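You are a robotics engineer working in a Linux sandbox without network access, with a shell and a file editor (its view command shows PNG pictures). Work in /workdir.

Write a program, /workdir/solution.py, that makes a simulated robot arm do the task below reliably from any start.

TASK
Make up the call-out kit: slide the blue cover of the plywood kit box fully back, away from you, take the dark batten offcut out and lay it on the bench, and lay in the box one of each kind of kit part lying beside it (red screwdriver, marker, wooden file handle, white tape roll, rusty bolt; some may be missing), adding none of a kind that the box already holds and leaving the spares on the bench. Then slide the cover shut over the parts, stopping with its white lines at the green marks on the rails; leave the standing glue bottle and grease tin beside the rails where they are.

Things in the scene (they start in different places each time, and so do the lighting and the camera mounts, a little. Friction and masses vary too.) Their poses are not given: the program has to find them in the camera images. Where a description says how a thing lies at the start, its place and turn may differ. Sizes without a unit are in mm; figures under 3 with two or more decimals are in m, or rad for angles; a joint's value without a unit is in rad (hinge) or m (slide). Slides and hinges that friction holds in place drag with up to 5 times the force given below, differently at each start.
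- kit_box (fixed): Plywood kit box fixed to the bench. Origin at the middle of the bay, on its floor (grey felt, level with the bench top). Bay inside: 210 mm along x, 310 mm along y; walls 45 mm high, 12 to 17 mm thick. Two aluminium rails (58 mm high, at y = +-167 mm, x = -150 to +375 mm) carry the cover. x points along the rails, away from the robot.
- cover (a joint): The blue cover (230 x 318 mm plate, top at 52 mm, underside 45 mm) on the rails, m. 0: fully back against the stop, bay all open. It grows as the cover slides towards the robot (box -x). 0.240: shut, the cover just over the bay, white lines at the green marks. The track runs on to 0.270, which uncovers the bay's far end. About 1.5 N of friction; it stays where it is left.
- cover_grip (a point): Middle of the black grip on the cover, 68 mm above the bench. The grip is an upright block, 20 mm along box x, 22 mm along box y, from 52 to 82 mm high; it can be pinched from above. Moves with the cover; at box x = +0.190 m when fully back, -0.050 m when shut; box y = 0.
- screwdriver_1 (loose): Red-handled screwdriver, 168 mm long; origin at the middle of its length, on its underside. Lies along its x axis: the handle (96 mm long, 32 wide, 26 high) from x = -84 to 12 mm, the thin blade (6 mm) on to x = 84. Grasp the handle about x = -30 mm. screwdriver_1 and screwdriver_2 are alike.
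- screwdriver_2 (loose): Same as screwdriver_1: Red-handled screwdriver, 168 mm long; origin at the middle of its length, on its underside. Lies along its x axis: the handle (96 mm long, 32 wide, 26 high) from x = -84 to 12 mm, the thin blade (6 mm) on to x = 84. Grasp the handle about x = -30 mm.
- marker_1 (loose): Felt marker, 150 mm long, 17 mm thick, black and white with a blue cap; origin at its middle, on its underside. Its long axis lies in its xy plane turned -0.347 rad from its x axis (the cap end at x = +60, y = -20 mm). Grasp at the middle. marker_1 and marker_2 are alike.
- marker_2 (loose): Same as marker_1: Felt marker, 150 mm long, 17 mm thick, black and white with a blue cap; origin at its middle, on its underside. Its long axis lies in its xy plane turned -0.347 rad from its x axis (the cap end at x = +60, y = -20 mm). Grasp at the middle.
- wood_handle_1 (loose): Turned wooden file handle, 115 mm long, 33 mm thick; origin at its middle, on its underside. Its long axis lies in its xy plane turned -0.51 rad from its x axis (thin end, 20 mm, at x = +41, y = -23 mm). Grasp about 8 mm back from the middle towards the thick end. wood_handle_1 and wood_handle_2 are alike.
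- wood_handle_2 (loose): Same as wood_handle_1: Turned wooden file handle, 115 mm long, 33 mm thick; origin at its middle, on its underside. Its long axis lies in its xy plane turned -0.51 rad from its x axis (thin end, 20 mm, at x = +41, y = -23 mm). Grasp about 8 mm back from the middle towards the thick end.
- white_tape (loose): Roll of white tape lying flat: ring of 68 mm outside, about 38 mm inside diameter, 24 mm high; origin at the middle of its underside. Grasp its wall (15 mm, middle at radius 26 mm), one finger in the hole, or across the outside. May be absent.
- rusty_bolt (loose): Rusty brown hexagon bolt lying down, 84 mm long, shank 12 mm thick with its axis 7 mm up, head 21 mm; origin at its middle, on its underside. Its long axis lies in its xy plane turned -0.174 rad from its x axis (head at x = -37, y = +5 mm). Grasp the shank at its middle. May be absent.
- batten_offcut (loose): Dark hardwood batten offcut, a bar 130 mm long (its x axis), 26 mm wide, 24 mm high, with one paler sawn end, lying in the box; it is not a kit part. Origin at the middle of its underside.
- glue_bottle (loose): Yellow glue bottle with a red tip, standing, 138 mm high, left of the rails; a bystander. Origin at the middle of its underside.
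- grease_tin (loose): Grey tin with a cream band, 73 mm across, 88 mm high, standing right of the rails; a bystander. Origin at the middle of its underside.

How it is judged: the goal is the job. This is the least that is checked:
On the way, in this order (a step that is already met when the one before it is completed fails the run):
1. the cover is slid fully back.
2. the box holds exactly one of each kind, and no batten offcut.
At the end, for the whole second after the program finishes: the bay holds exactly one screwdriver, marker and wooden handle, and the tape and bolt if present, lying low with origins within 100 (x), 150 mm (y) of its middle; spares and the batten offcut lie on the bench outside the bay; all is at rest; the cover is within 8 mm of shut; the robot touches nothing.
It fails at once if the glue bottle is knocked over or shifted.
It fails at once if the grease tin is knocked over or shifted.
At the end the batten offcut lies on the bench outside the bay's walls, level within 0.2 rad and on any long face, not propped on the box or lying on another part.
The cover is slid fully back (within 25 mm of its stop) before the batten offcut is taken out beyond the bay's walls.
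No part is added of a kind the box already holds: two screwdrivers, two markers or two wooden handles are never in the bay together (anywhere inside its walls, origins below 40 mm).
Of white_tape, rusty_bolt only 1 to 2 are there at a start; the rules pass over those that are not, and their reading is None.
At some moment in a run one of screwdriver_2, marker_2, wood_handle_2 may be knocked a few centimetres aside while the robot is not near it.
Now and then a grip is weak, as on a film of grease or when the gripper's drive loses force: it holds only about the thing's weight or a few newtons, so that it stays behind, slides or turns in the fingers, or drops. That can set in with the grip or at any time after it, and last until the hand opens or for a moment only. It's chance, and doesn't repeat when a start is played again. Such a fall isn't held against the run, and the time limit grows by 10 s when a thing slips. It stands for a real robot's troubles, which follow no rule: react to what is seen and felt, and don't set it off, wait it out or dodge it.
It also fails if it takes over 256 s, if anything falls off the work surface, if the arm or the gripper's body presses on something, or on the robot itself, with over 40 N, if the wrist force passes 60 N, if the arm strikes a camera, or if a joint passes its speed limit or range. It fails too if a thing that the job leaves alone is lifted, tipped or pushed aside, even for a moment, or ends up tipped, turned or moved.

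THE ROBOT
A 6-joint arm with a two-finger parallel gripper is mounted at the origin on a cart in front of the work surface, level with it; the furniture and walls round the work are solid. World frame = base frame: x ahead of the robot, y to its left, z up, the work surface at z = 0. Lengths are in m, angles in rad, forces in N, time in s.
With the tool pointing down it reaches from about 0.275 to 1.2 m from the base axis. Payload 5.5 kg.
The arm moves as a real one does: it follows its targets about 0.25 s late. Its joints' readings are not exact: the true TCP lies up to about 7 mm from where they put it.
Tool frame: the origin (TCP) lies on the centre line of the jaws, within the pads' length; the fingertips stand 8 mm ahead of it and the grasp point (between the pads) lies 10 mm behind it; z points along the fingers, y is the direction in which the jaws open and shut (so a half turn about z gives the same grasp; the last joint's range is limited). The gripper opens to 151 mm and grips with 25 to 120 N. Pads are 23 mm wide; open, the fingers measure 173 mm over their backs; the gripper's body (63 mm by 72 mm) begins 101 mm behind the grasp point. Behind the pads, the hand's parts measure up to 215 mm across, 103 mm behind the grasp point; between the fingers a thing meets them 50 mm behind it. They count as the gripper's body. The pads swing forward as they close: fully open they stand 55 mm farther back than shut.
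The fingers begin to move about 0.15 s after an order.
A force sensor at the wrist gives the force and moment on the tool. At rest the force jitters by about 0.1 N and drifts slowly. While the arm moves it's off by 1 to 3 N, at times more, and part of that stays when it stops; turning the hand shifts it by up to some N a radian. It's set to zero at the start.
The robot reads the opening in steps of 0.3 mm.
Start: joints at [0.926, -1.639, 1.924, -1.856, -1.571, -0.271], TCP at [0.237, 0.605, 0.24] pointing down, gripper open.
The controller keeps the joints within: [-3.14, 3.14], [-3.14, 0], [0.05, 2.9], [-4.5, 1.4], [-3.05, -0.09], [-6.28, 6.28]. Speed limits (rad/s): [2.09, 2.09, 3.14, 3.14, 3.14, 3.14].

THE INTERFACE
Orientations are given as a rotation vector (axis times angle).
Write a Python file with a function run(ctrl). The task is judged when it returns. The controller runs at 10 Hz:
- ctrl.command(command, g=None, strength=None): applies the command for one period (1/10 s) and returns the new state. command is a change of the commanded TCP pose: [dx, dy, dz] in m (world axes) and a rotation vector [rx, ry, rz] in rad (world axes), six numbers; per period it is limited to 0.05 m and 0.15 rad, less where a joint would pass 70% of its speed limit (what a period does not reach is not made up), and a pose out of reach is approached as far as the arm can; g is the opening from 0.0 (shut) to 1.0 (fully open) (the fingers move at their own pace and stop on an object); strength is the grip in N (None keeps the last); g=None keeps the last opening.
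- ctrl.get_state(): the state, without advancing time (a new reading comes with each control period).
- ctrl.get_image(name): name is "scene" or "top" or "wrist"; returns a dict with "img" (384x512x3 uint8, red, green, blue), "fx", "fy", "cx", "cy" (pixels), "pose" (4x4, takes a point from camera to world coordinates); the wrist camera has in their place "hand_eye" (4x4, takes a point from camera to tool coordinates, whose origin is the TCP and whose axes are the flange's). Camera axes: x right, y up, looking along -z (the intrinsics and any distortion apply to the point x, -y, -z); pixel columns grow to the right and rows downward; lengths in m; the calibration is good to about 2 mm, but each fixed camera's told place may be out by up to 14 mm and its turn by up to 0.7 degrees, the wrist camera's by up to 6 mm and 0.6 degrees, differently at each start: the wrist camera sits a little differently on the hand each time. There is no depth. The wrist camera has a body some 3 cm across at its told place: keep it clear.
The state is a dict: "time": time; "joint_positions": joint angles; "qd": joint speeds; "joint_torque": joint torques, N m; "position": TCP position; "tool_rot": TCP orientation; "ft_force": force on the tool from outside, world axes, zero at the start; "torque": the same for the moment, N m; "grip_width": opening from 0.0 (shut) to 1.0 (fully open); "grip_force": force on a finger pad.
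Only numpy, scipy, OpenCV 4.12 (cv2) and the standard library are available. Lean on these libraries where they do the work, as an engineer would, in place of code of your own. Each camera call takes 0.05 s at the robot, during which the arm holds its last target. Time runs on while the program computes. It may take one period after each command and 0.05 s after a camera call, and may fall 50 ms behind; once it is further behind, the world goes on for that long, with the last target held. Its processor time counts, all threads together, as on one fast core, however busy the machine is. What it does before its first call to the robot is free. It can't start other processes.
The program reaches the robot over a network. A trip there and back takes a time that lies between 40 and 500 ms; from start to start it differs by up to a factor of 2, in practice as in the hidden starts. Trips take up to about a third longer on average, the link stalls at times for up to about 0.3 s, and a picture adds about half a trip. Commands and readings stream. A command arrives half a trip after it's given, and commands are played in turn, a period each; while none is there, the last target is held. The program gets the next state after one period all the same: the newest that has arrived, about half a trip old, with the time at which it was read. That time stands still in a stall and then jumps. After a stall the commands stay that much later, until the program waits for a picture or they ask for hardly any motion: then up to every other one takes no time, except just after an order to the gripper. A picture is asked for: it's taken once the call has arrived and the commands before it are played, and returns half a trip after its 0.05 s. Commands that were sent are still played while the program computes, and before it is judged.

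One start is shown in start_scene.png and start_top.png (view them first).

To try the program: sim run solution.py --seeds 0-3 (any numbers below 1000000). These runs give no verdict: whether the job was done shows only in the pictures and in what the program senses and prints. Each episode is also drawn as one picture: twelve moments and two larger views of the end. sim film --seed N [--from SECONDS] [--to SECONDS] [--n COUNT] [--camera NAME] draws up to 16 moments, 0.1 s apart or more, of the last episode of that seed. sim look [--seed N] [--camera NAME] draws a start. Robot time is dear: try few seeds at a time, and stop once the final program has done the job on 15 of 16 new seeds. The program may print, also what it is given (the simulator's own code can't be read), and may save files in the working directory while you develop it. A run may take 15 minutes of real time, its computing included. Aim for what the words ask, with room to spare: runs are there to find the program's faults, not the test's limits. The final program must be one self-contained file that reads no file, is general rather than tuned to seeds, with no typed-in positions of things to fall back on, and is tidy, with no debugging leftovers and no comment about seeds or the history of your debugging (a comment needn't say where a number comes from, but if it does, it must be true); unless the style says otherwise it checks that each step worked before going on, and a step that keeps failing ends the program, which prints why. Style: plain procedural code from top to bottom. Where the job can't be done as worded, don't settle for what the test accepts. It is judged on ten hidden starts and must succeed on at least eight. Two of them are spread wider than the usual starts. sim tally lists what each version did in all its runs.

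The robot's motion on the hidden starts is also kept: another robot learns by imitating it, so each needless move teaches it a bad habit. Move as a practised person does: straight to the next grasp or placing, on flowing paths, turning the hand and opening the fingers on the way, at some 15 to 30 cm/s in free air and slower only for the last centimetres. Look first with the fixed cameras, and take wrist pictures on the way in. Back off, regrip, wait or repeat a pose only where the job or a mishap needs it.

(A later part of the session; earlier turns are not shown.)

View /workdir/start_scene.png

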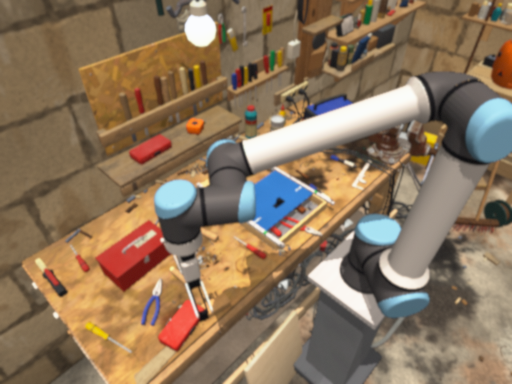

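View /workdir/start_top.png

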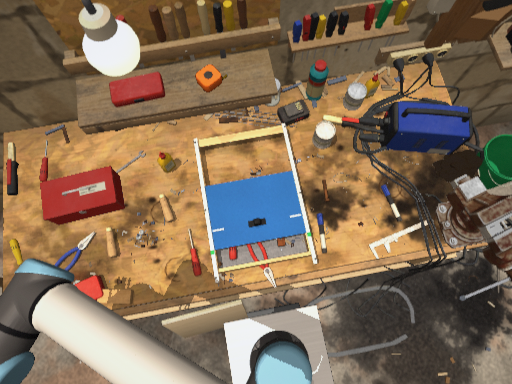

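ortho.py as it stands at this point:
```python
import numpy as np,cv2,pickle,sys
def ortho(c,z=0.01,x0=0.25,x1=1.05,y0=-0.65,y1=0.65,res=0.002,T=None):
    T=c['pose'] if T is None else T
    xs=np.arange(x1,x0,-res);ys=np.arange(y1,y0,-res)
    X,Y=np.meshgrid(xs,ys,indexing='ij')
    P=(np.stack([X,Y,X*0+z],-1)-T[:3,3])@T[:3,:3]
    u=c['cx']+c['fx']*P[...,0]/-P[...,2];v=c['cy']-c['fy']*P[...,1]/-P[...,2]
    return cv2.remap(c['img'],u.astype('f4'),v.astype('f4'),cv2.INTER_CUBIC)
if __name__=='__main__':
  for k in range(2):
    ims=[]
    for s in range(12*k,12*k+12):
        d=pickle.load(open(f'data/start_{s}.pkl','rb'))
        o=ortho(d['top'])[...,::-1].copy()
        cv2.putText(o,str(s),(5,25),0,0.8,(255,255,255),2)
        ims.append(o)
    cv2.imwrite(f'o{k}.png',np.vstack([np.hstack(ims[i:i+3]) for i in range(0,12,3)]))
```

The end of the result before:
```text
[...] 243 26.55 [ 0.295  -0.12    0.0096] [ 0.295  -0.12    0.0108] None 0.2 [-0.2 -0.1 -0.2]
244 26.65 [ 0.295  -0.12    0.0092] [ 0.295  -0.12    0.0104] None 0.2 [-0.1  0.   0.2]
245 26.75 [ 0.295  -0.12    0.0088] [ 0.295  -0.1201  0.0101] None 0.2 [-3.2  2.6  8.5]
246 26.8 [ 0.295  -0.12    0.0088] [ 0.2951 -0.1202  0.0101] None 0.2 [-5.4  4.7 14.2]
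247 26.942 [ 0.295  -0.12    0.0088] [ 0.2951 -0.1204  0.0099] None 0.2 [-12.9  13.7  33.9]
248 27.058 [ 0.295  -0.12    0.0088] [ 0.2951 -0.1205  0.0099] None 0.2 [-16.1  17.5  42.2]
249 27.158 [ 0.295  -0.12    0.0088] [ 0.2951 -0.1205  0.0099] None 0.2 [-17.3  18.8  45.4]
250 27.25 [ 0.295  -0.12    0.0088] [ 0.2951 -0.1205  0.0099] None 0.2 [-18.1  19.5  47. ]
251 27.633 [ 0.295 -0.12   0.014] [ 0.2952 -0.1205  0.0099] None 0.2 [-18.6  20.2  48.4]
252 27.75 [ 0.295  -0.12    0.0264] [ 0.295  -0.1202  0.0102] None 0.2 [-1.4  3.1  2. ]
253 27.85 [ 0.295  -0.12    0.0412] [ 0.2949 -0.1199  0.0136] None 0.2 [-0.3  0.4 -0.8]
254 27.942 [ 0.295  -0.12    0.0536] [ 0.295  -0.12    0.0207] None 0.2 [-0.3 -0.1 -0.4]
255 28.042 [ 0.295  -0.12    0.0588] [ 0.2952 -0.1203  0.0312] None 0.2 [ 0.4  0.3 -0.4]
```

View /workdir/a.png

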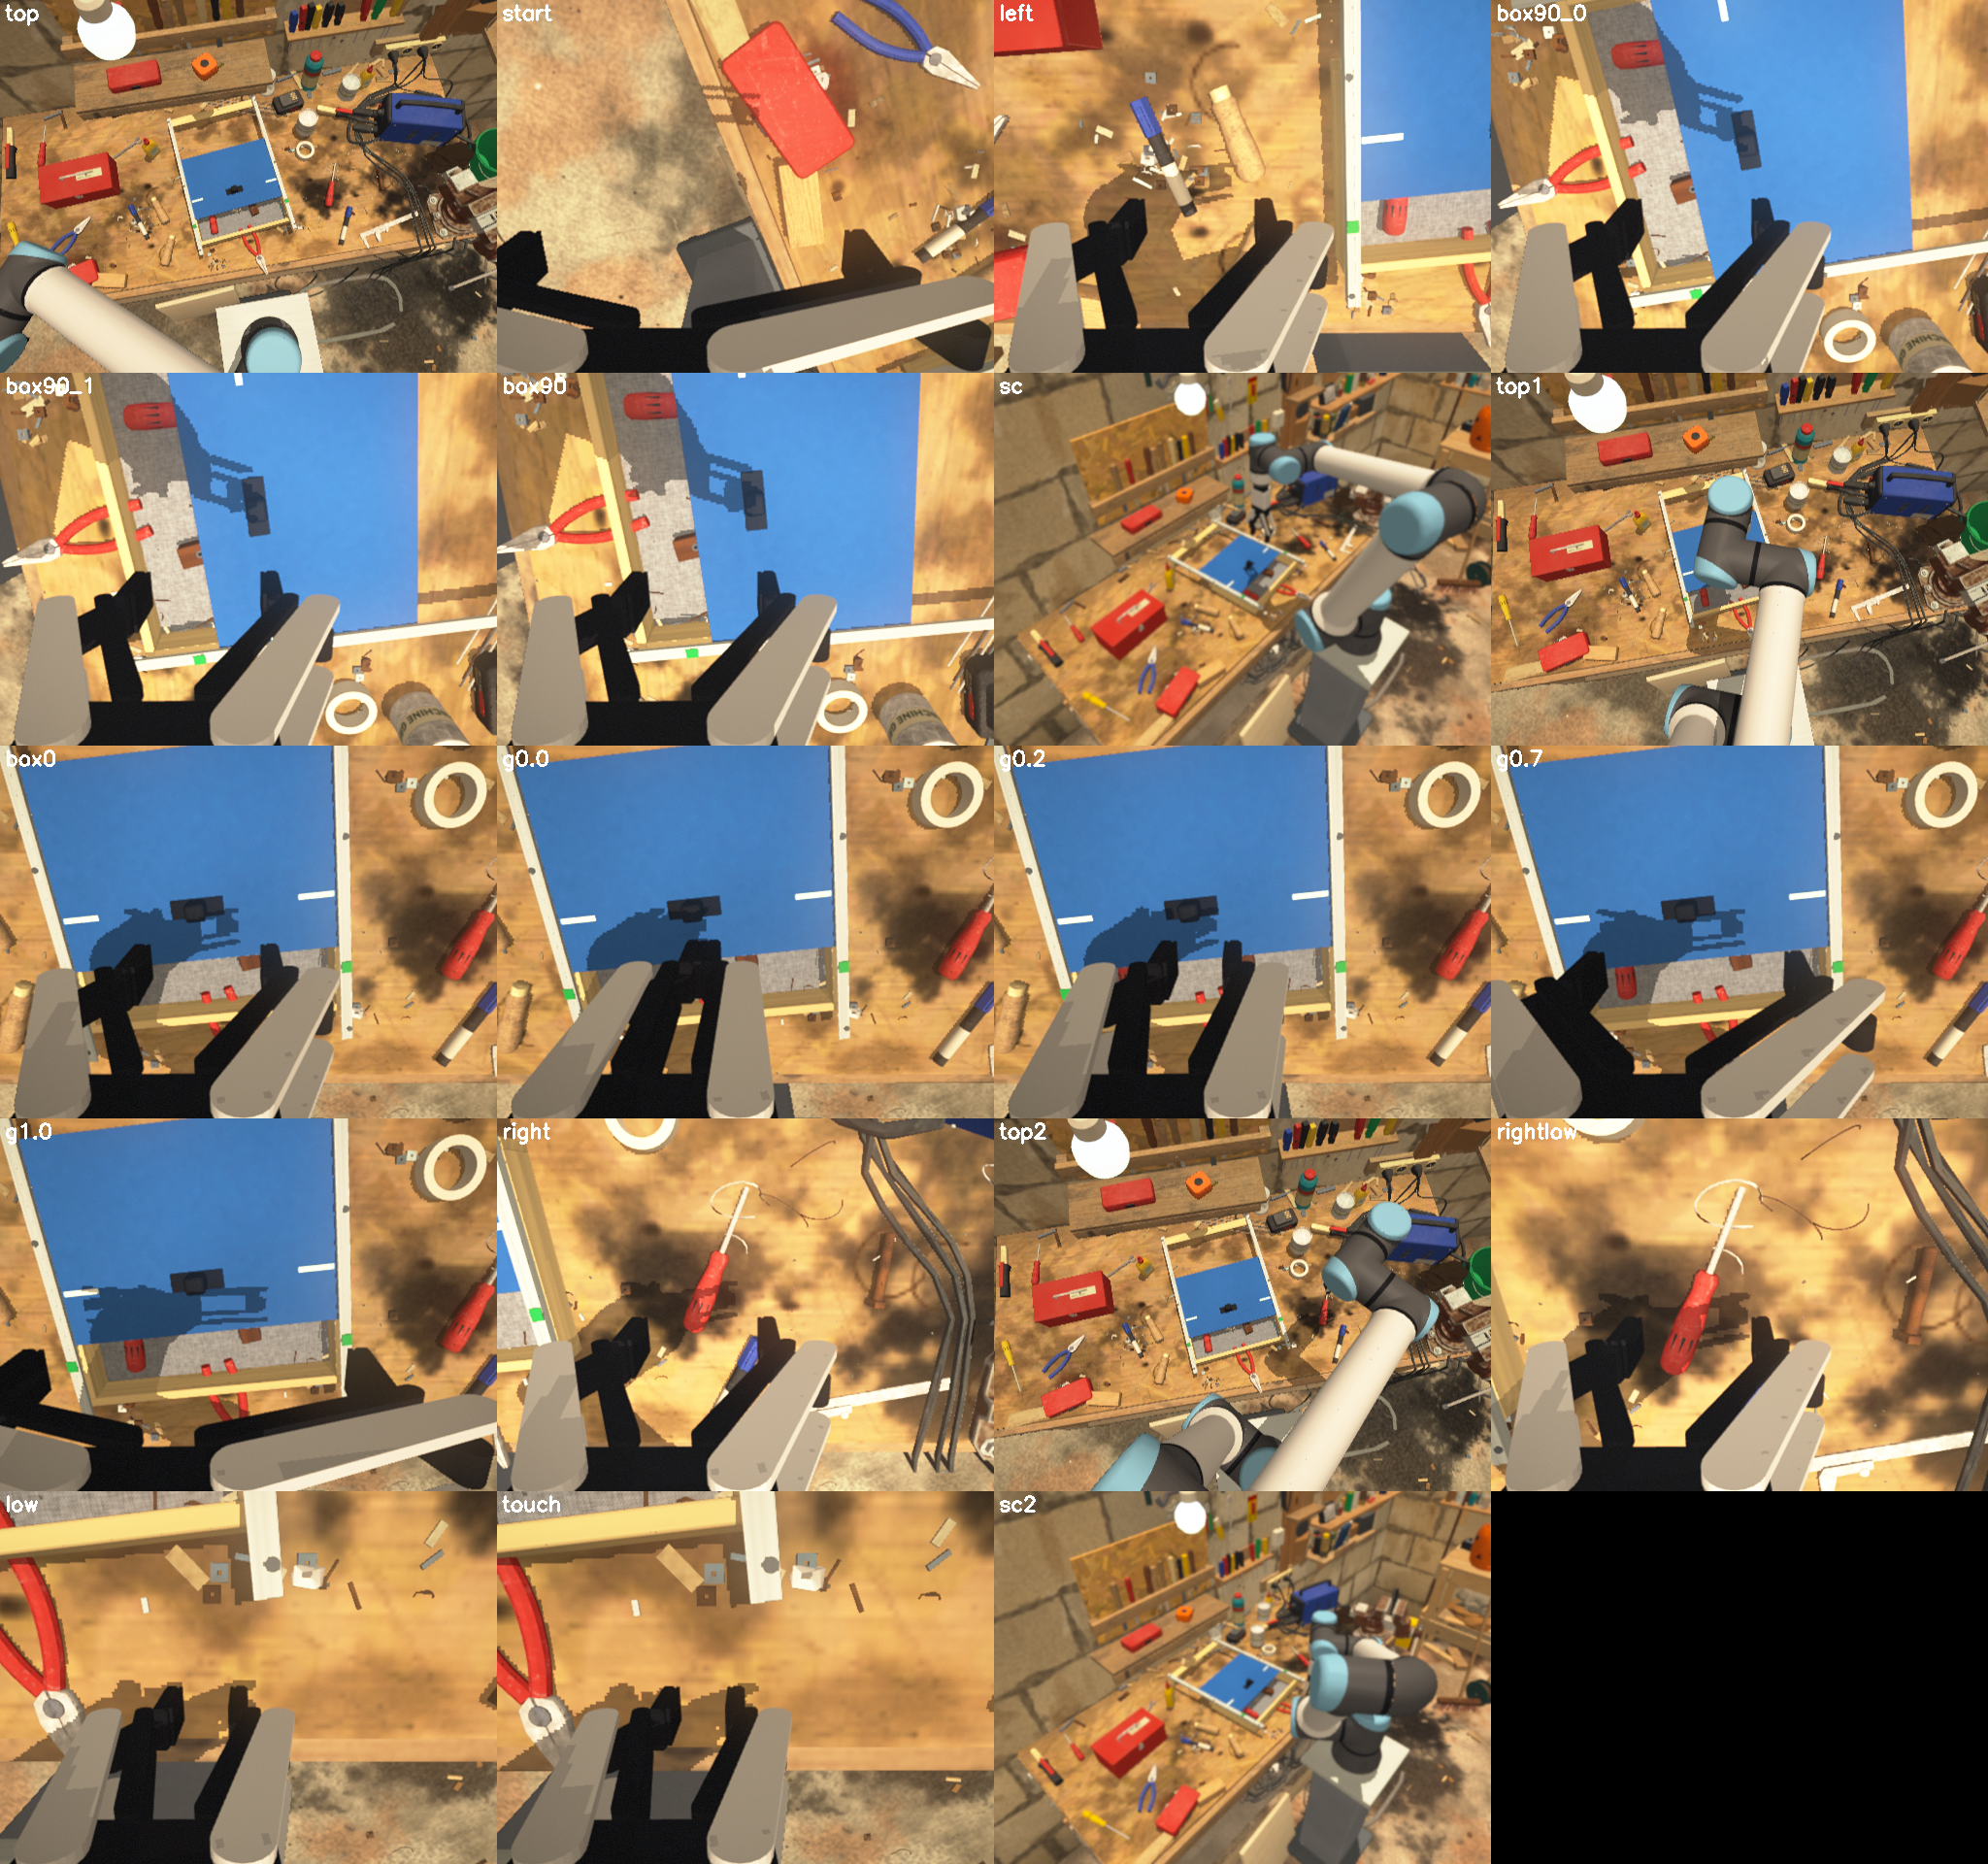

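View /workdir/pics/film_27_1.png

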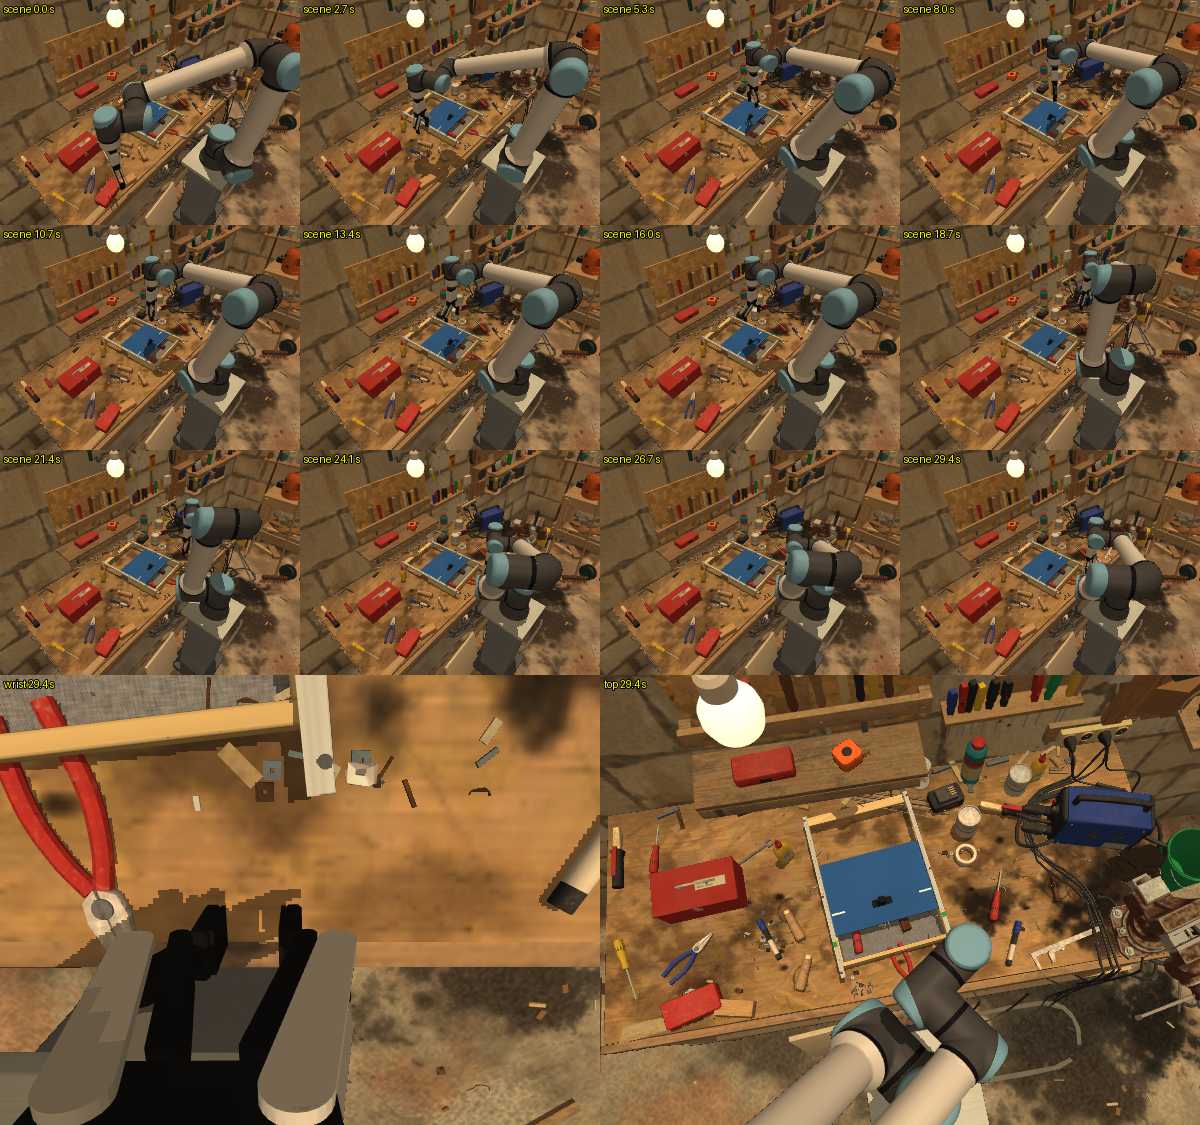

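```bash
cd /workdir; cat > v2.py <<'E'
import pickle,numpy as np,cv2
d=pickle.load(open('data/p1_1.pkl','rb')); P={p['tag']:p for p in d['pics']}
def proj(c,X):
    H=c['hand_eye']; Q=(np.array(X)-H[:3,3])@H[:3,:3]
    return np.stack([c['cx']+c['fx']*Q[:,0]/-Q[:,2],c['cy']-c['fy']*Q[:,1]/-Q[:,2]],1)
rows=[]
for t in ['start','g0.7','left','g0.2']:
    c=P[t]; w=c['state']['grip_width']*0.151; z=0.008-(0.08-np.sqrt(0.08**2-w*w/4))
    im=(255*(c['img'][...,::-1]/255.)**0.6).astype('u1'); row=[]
    for s in (-1,1):
        X=[[.0115,s*w/2,z],[-.0115,s*w/2,z],[-.0115,s*w/2,z-.03],[.0115,s*w/2,z-.03]]
        uv=proj(c,X); S=6; big=cv2.resize(im,None,fx=S,fy=S,interpolation=cv2.INTER_NEAREST)
        cv2.polylines(big,[((uv+.5)*S).astype('i4')],True,(0,255,0))
        u0=int(max(0,uv[0,0]-45)*S);v0=int((uv[0,1]-15)*S)
        row.append(big[v0:v0+80*S,u0:u0+80*S])
    rows.append(np.hstack(row))
cv2.imwrite('a.png',np.vstack([np.hstack(rows[:2]),np.hstack(rows[2:])]))
a=cv2.resize(P['left']['img'][20:240,80:360,::-1],None,fx=3.4,fy=3.4,interpolation=cv2.INTER_CUBIC)
b=cv2.resize(P['right']['img'][20:240,180:460,::-1],None,fx=3.4,fy=3.4,interpolation=cv2.INTER_CUBIC)
cv2.imwrite('b.png',np.hstack([a,b]))
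E
python3 v2.py
```

View /workdir/a.png

View /workdir/b.png

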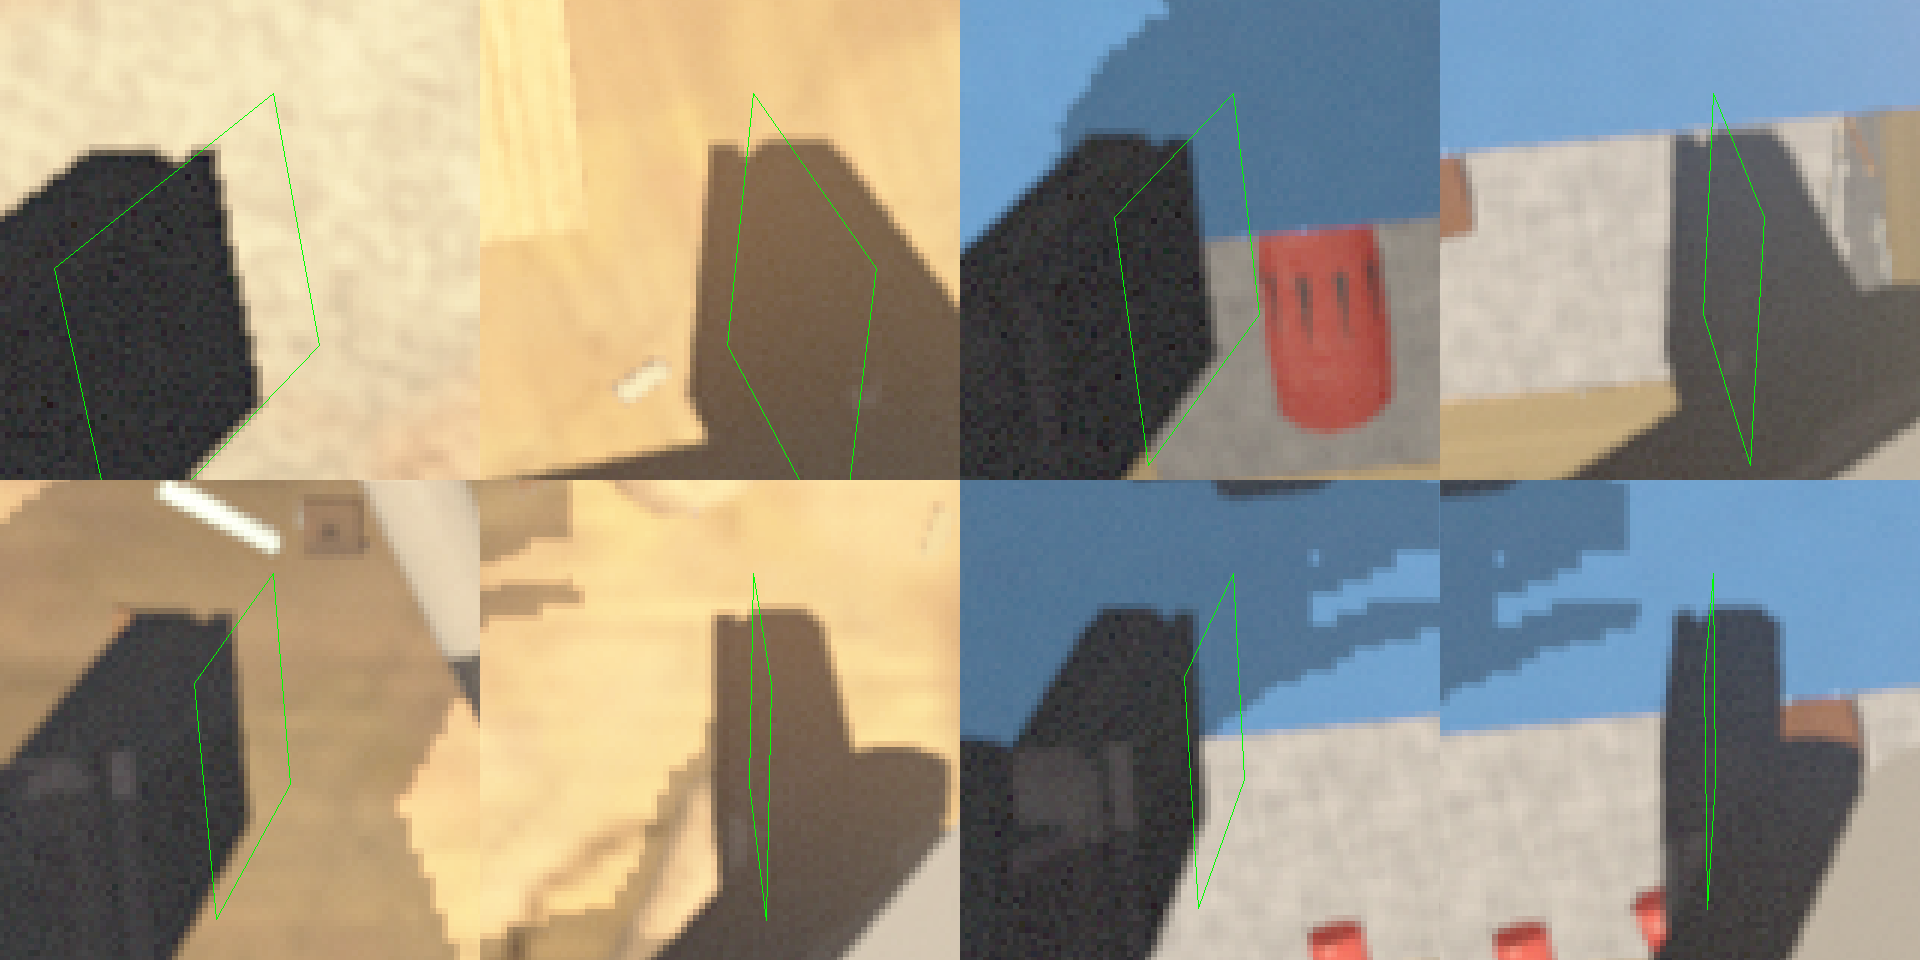

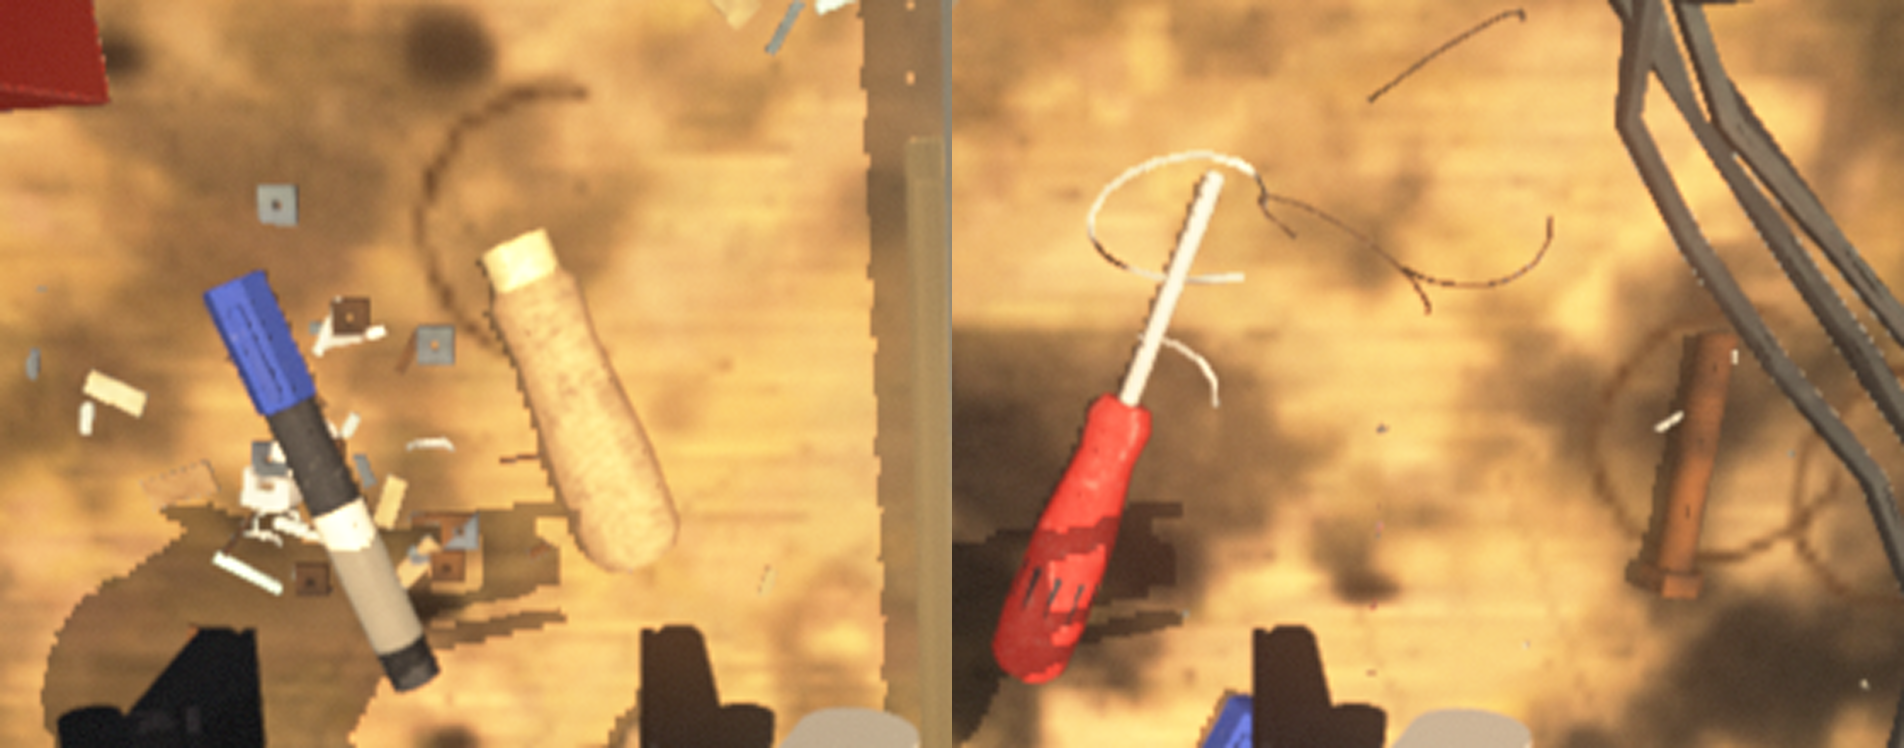

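```bash
cd /workdir; cat > v3.py <<'E'
import pickle,numpy as np,cv2
from ortho import ortho
from scipy.spatial.transform import Rotation as Rot
def feats(o):
    L=np.log(o.astype('f4')+6)
    rg=L[...,0]-L[...,1]; gb=L[...,1]-L[...,2]
    g=lambda x,a,b: cv2.cvtColor(np.clip((x-a)/(b-a)*255,0,255).astype('u1'),cv2.COLOR_GRAY2BGR)
    return [o[...,::-1],g(rg,0.1,0.7),g(gb,0.1,0.8),g(rg-0.55*gb,-.1,0.35)]
cols=[]
for s in (1,23):
    d=pickle.load(open(f'data/start_{s}.pkl','rb'))
    cols.append(np.vstack(feats(ortho(d['top'],x0=0.26,x1=0.74,y0=-0.57,y1=0.5,res=0.0011))))
cv2.imwrite('a.png',np.hstack(cols))
d=pickle.load(open('data/p1_1.pkl','rb')); P={p['tag']:p for p in d['pics']}
cv2.imwrite('b.png',np.vstack([np.hstack([f[:260] for f in feats(P[t]['img'])]) for t in ('left','right','rightlow','box90')]))
E
python3 v3.py; python3 -c "import torch" ; python3 -c "import sklearn"; python3 -c "import matplotlib"
```

View /workdir/a.png

View /workdir/b.png

```text
Traceback (most recent call last):
  File "<string>", line 1, in <module>
    import torch
ModuleNotFoundError: No module named 'torch'
Traceback (most recent call last):
  File "<string>", line 1, in <module>
    import sklearn
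ModuleNotFoundError: No module named 'sklearn'
Traceback (most recent call last):
  File "<string>", line 1, in <module>
    import matplotlib
ModuleNotFoundError: No module named 'matplotlib'
```

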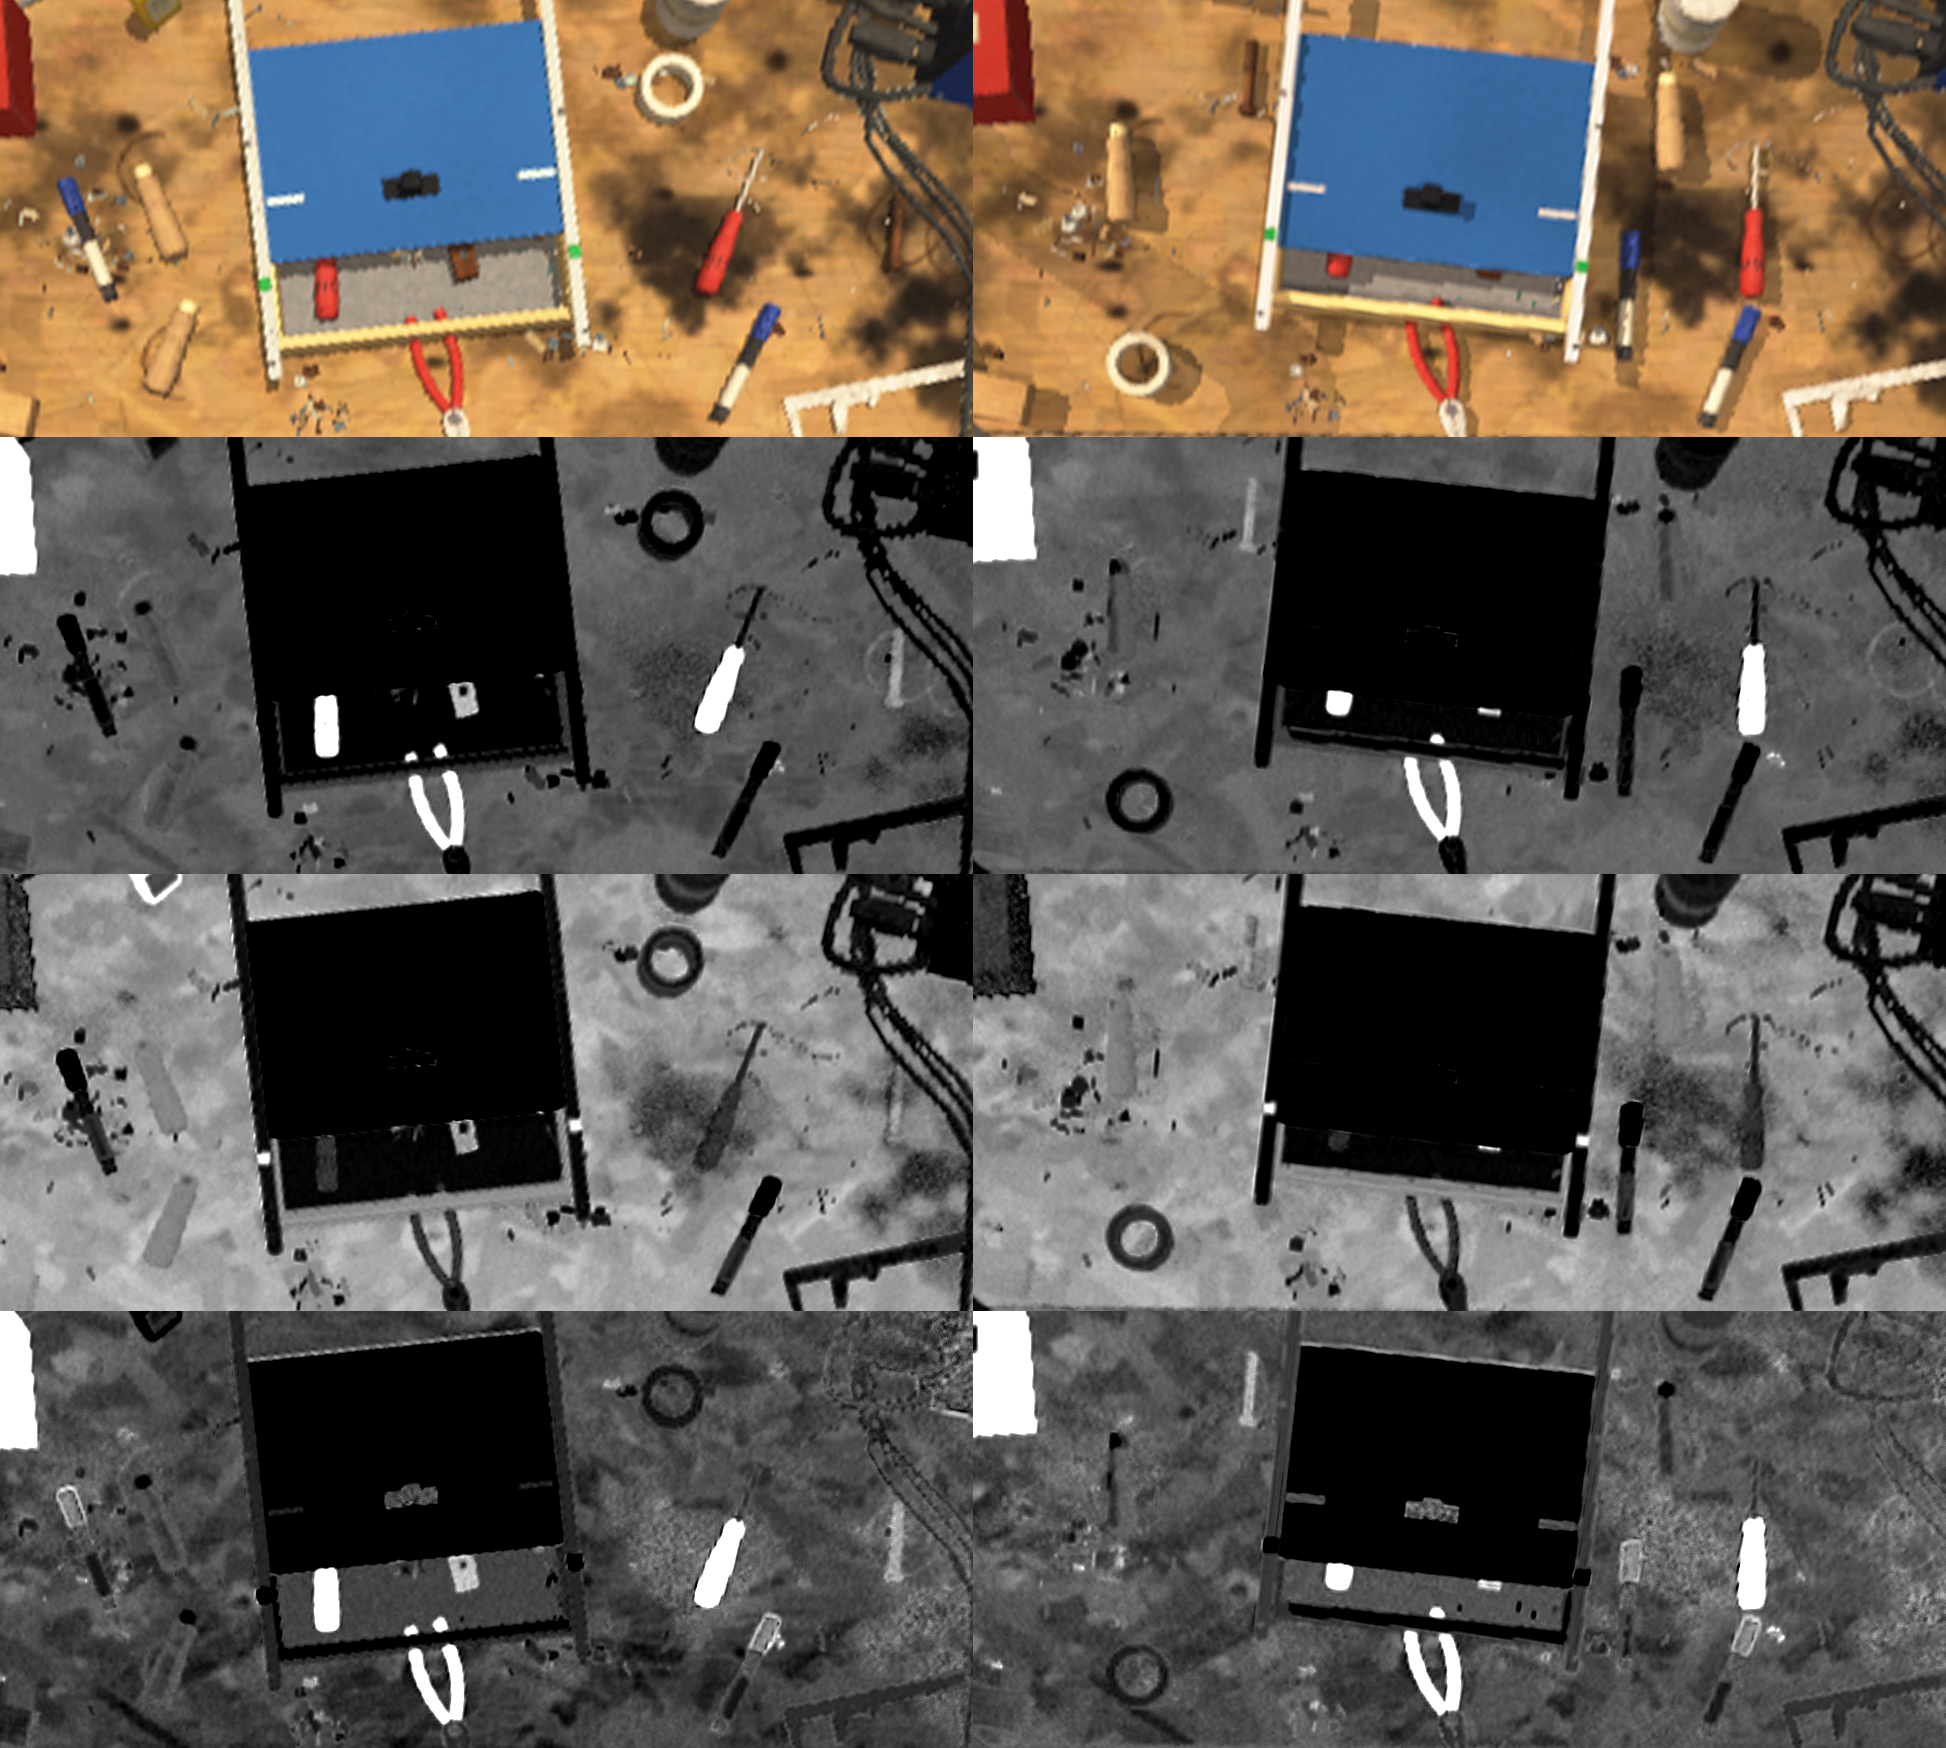

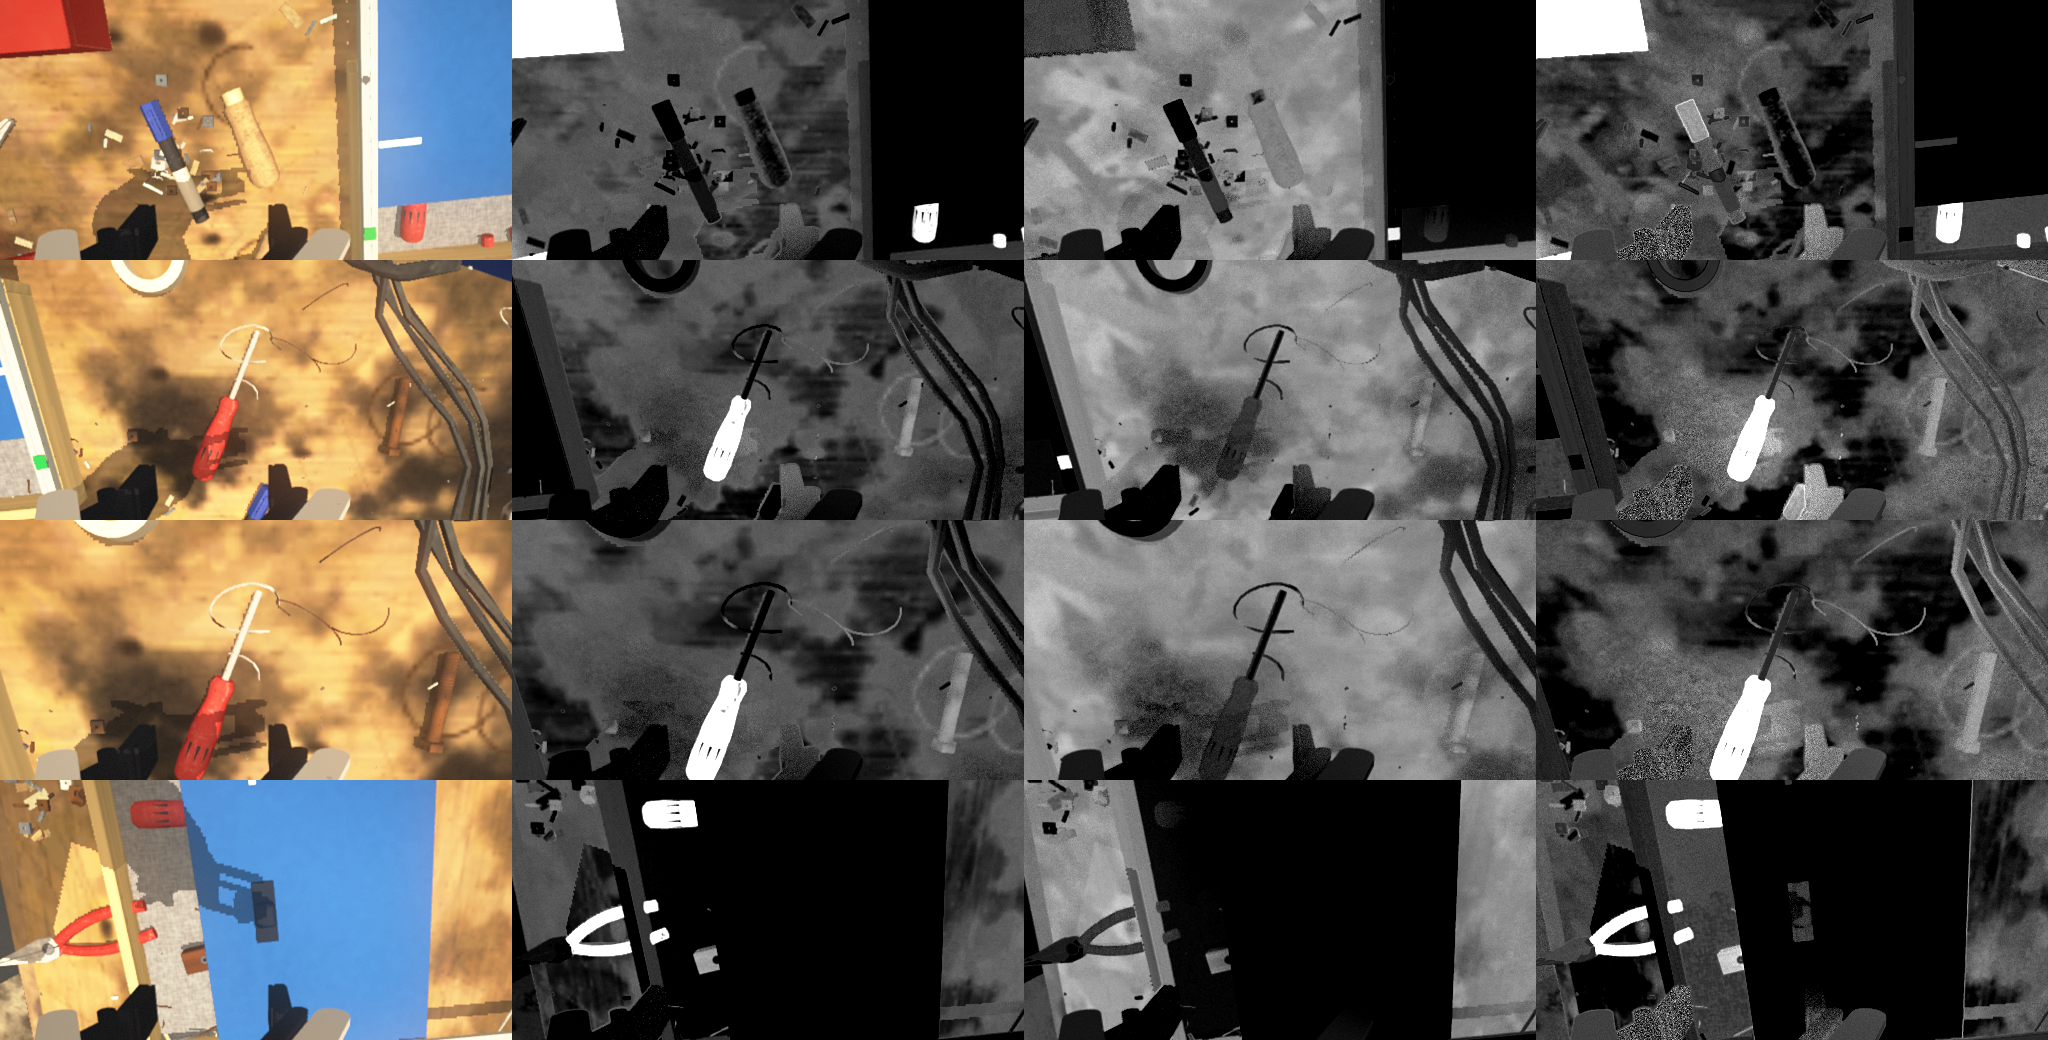

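```bash
cd /workdir; cat > geo.py <<'E'
import cv2
import numpy as np
from scipy.optimize import least_squares
from scipy.spatial.transform import Rotation

MAX_OPENING=0.151
def rigid(shift, rotvec=(0, 0, 0)):
    T = np.eye(4)
    T[:3, :3] = Rotation.from_rotvec(rotvec).as_matrix()
    T[:3, 3] = shift
    return T
def apply(T, points):
    return np.asarray(points) @ T[:3, :3].T + T[:3, 3]
def project(view, points):
    q = (points - view["pose"][:3, 3]) @ view["pose"][:3, :3]
    depth = np.maximum(-q[..., 2], 1e-3)
    return np.stack([view["cx"] + view["fx"] * q[..., 0] / depth, view["cy"] - view["fy"] * q[..., 1] / depth], -1)
def unproject(view, pixels, z):
    pixels = np.asarray(pixels, float)
    rays = np.stack([(pixels[..., 0] - view["cx"]) / view["fx"], (view["cy"] - pixels[..., 1]) / view["fy"], -np.ones(pixels.shape[:-1])], -1) @ view["pose"][:3, :3].T
    eye = view["pose"][:3, 3]
    return eye + rays * (z - eye[2]) / rays[..., 2:]
def sample(image, pixels):
    pixels = pixels.astype(np.float32)
    return cv2.remap(image, pixels, None, cv2.INTER_LINEAR, borderMode=cv2.BORDER_REPLICATE)
def edge(a,b,out,n):
    p=np.linspace(a,b,n); return np.stack([p,p+1e-3*np.array(out)],1)
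def fit_edges(view, image, edges, place, guess, spread, reaches, contrast):
    params=np.array(guess,float)
    for reach in reaches:
        uv=project(view,apply(place(params),edges))
        along=project(view,apply(place(params),edges[:,0]+np.cross(edges[:,1]-edges[:,0],[0,0,1])))-uv[:,0]
        normal=along[:,::-1]*[1,-1]
        normal*=(np.sign(np.sum(normal*(uv[:,1]-uv[:,0]),1))/np.linalg.norm(normal,axis=1))[:,None]
        t=np.arange(-reach,reach+0.1,0.25)
        line=uv[:,:1]+t[:,None]*normal[:,None]
        fall=sample(image,line-normal[:,None])-sample(image,line+normal[:,None])
        peak=fall.argmax(1)
        w=np.maximum(fall-0.6*fall.max(1,keepdims=True),0)*(np.abs(t-t[peak,None])<2)+1e-9
        found=uv[:,0]+normal*((w@t)/w.sum(1))[:,None]
        ok=(fall.max(1)>contrast)&np.all((found>2)&(found<[509,381]),1)
        def res(p):
            return np.r_[np.sum((project(view,apply(place(p),edges[ok,0]))-found[ok])*normal[ok],1),(p-guess)/spread]
        sol=least_squares(res,params,loss='cauchy',f_scale=reach/8,x_scale=spread)
        params=sol.x
    r=np.full(len(edges),np.nan); r[ok]=sol.fun[:ok.sum()]
    return params,r
def finger_edges(w,z):
    E=[]
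    for s in (-1,1):
        E+=[edge([-.008,s*w/2,z],[.008,s*w/2,z],[0,-s,0],12),edge([.0115,s*(w/2+.005),z],[.0115,s*(w/2+.009),z],[1,0,0],5)]
    return np.concatenate(E)
def setback(w): return 0.08-np.sqrt(0.08**2-w*w/4)
def tool(st): return rigid(st['position'],st['tool_rot'])
def orth(view,T,x0,x1,y0,y1,z,res):
    X,Y=np.meshgrid(np.arange(x1,x0,-res),np.arange(y1,y0,-res),indexing='ij')
    return cv2.remap(view['img'],project(view,apply(T,np.stack([X,Y,X*0+z],-1))).astype('f4'),None,cv2.INTER_CUBIC)
E
cat > t1.py <<'E'
from geo import *
import pickle
np.set_printoptions(precision=2,suppress=True,linewidth=200)
d=pickle.load(open('data/p1_1.pkl','rb')); P={p['tag']:p for p in d['pics']}
for t in ['start','g1.0','g0.7','box0','left','right','g0.2']:
    c=P[t]; w=c['state']['grip_width']*.151; v=dict(c,pose=c['hand_eye'])
    z=0.008-setback(w)
    place=lambda p: rigid(p[:3],[0,0,p[3]])
    p,r=fit_edges(v,-c['img'].astype('f4').sum(2)/3,finger_edges(w,z),place,np.zeros(4),np.array([.02,.02,.02,.02]),(20,6,3),15)
    print(t,round(z,4),p*1000,np.nanstd(r).round(2),np.isnan(r).sum())
    if t=='start': H=np.linalg.inv(place(p))@c['hand_eye']; print(r)
c=P['box0']; v=dict(c,pose=tool(c['state'])@H)
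im=c['img'].astype('f4'); blue=im[...,2]-im[...,0]
E=np.concatenate([edge([-.06,s*.159,.052],[.09,s*.159,.052],[0,s,0],30) for s in (-1,1)]+[edge([-.115,-.14,.052],[-.115,.14,.052],[-1,0,0],60)])
place=lambda p: rigid(p[:3],[0,0,p[3]])
p,r=fit_edges(v,blue,E,place,np.array([.575,.04,0,.11]),np.array([.05,.05,.02,.1]),(30,8,3),30); print(p*1000,r)
T=place(p); o=orth(v,T,-.25,.125,-.2,.2,.052,.0004)[...,::-1].copy()
for x in np.arange(-.24,.12,.02): cv2.putText(o,'%d'%round(x*1000),(0,int((.125-x)/.0004)),0,.4,(0,0,255)); o[int(round((.125-x)/.0004)),::4]=(0,0,255)
for y in np.arange(-.18,.19,.02): o[::4,int(round((.2-y)/.0004))]=(0,0,255); cv2.putText(o,'%d'%round(y*1000),(int((.2-y)/.0004),12),0,.4,(0,0,255))
cv2.imwrite('a.png',o)
E
python3 t1.py
```

View /workdir/a.png

```text
start -0.0453 [-3.2  -3.91 -2.8  -5.09] 0.12 0
[ 0.09 -0.05  0.06 -0.06  0.11 -0.11  0.23 -0.11  0.31 -0.18  0.04 -0.34  0.03  0.    0.01 -0.01  0.01 -0.02 -0.16  0.1   0.11 -0.03 -0.19 -0.02  0.1   0.02 -0.13  0.05  0.13 -0.01 -0.06 -0.04 -0.01
  0.06]
g1.0 -0.0453 [-3.16 -3.87 -2.73 -4.76] 0.07 0
g0.7 -0.0119 [-3.2  -3.92 -1.85 -2.65] 0.07 0
box0 0.0004 [-3.19 -3.97 -1.71 -3.84] 0.23 0
left 0.0004 [  2.37  -3.82  -1.83 133.24] 0.96 4
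right 0.0004 [-3.19 -3.92 -1.97 -4.28] 0.08 0
g0.2 0.0066 [-6.13 -5.6   7.1  -1.43] 0.71 0
[585.76  36.16   0.55 100.95] [-0.41  0.17 -0.18  0.48  0.23  0.19 -0.13 -0.27 -0.06  0.12  0.12  0.22  0.2  -0.12 -0.32 -0.08  0.09  0.    0.2   0.24 -0.19 -0.36 -0.51  0.02 -0.02  0.07  0.16  0.09 -0.41 -0.13  0.16  0.05 -0.22
  0.14  0.01  0.21  0.22  0.23  0.03  0.05 -0.03 -0.02  0.06 -0.09 -0.   -0.05  0.02 -0.03  0.01 -0.12 -0.03  0.26 -0.01 -0.12 -0.19  0.16 -0.18 -0.11 -0.21 -0.07 -0.2   0.15 -0.   -0.    0.03  0.08
  0.1   0.11  0.06  0.02  0.09   nan   nan   nan   nan   nan -0.38 -0.21 -0.16 -0.42 -0.19 -0.22  0.01  0.07 -0.05 -0.01 -0.04  0.05  0.06 -0.04  0.01 -0.1   0.03  0.12 -0.02  0.14  0.15 -0.02 -0.03
 -0.    0.02  0.01 -0.01 -0.07   nan   nan   nan   nan   nan   nan   nan   nan  2.92  0.09  2.41  2.82  2.75  2.46  0.47 -0.31]
```

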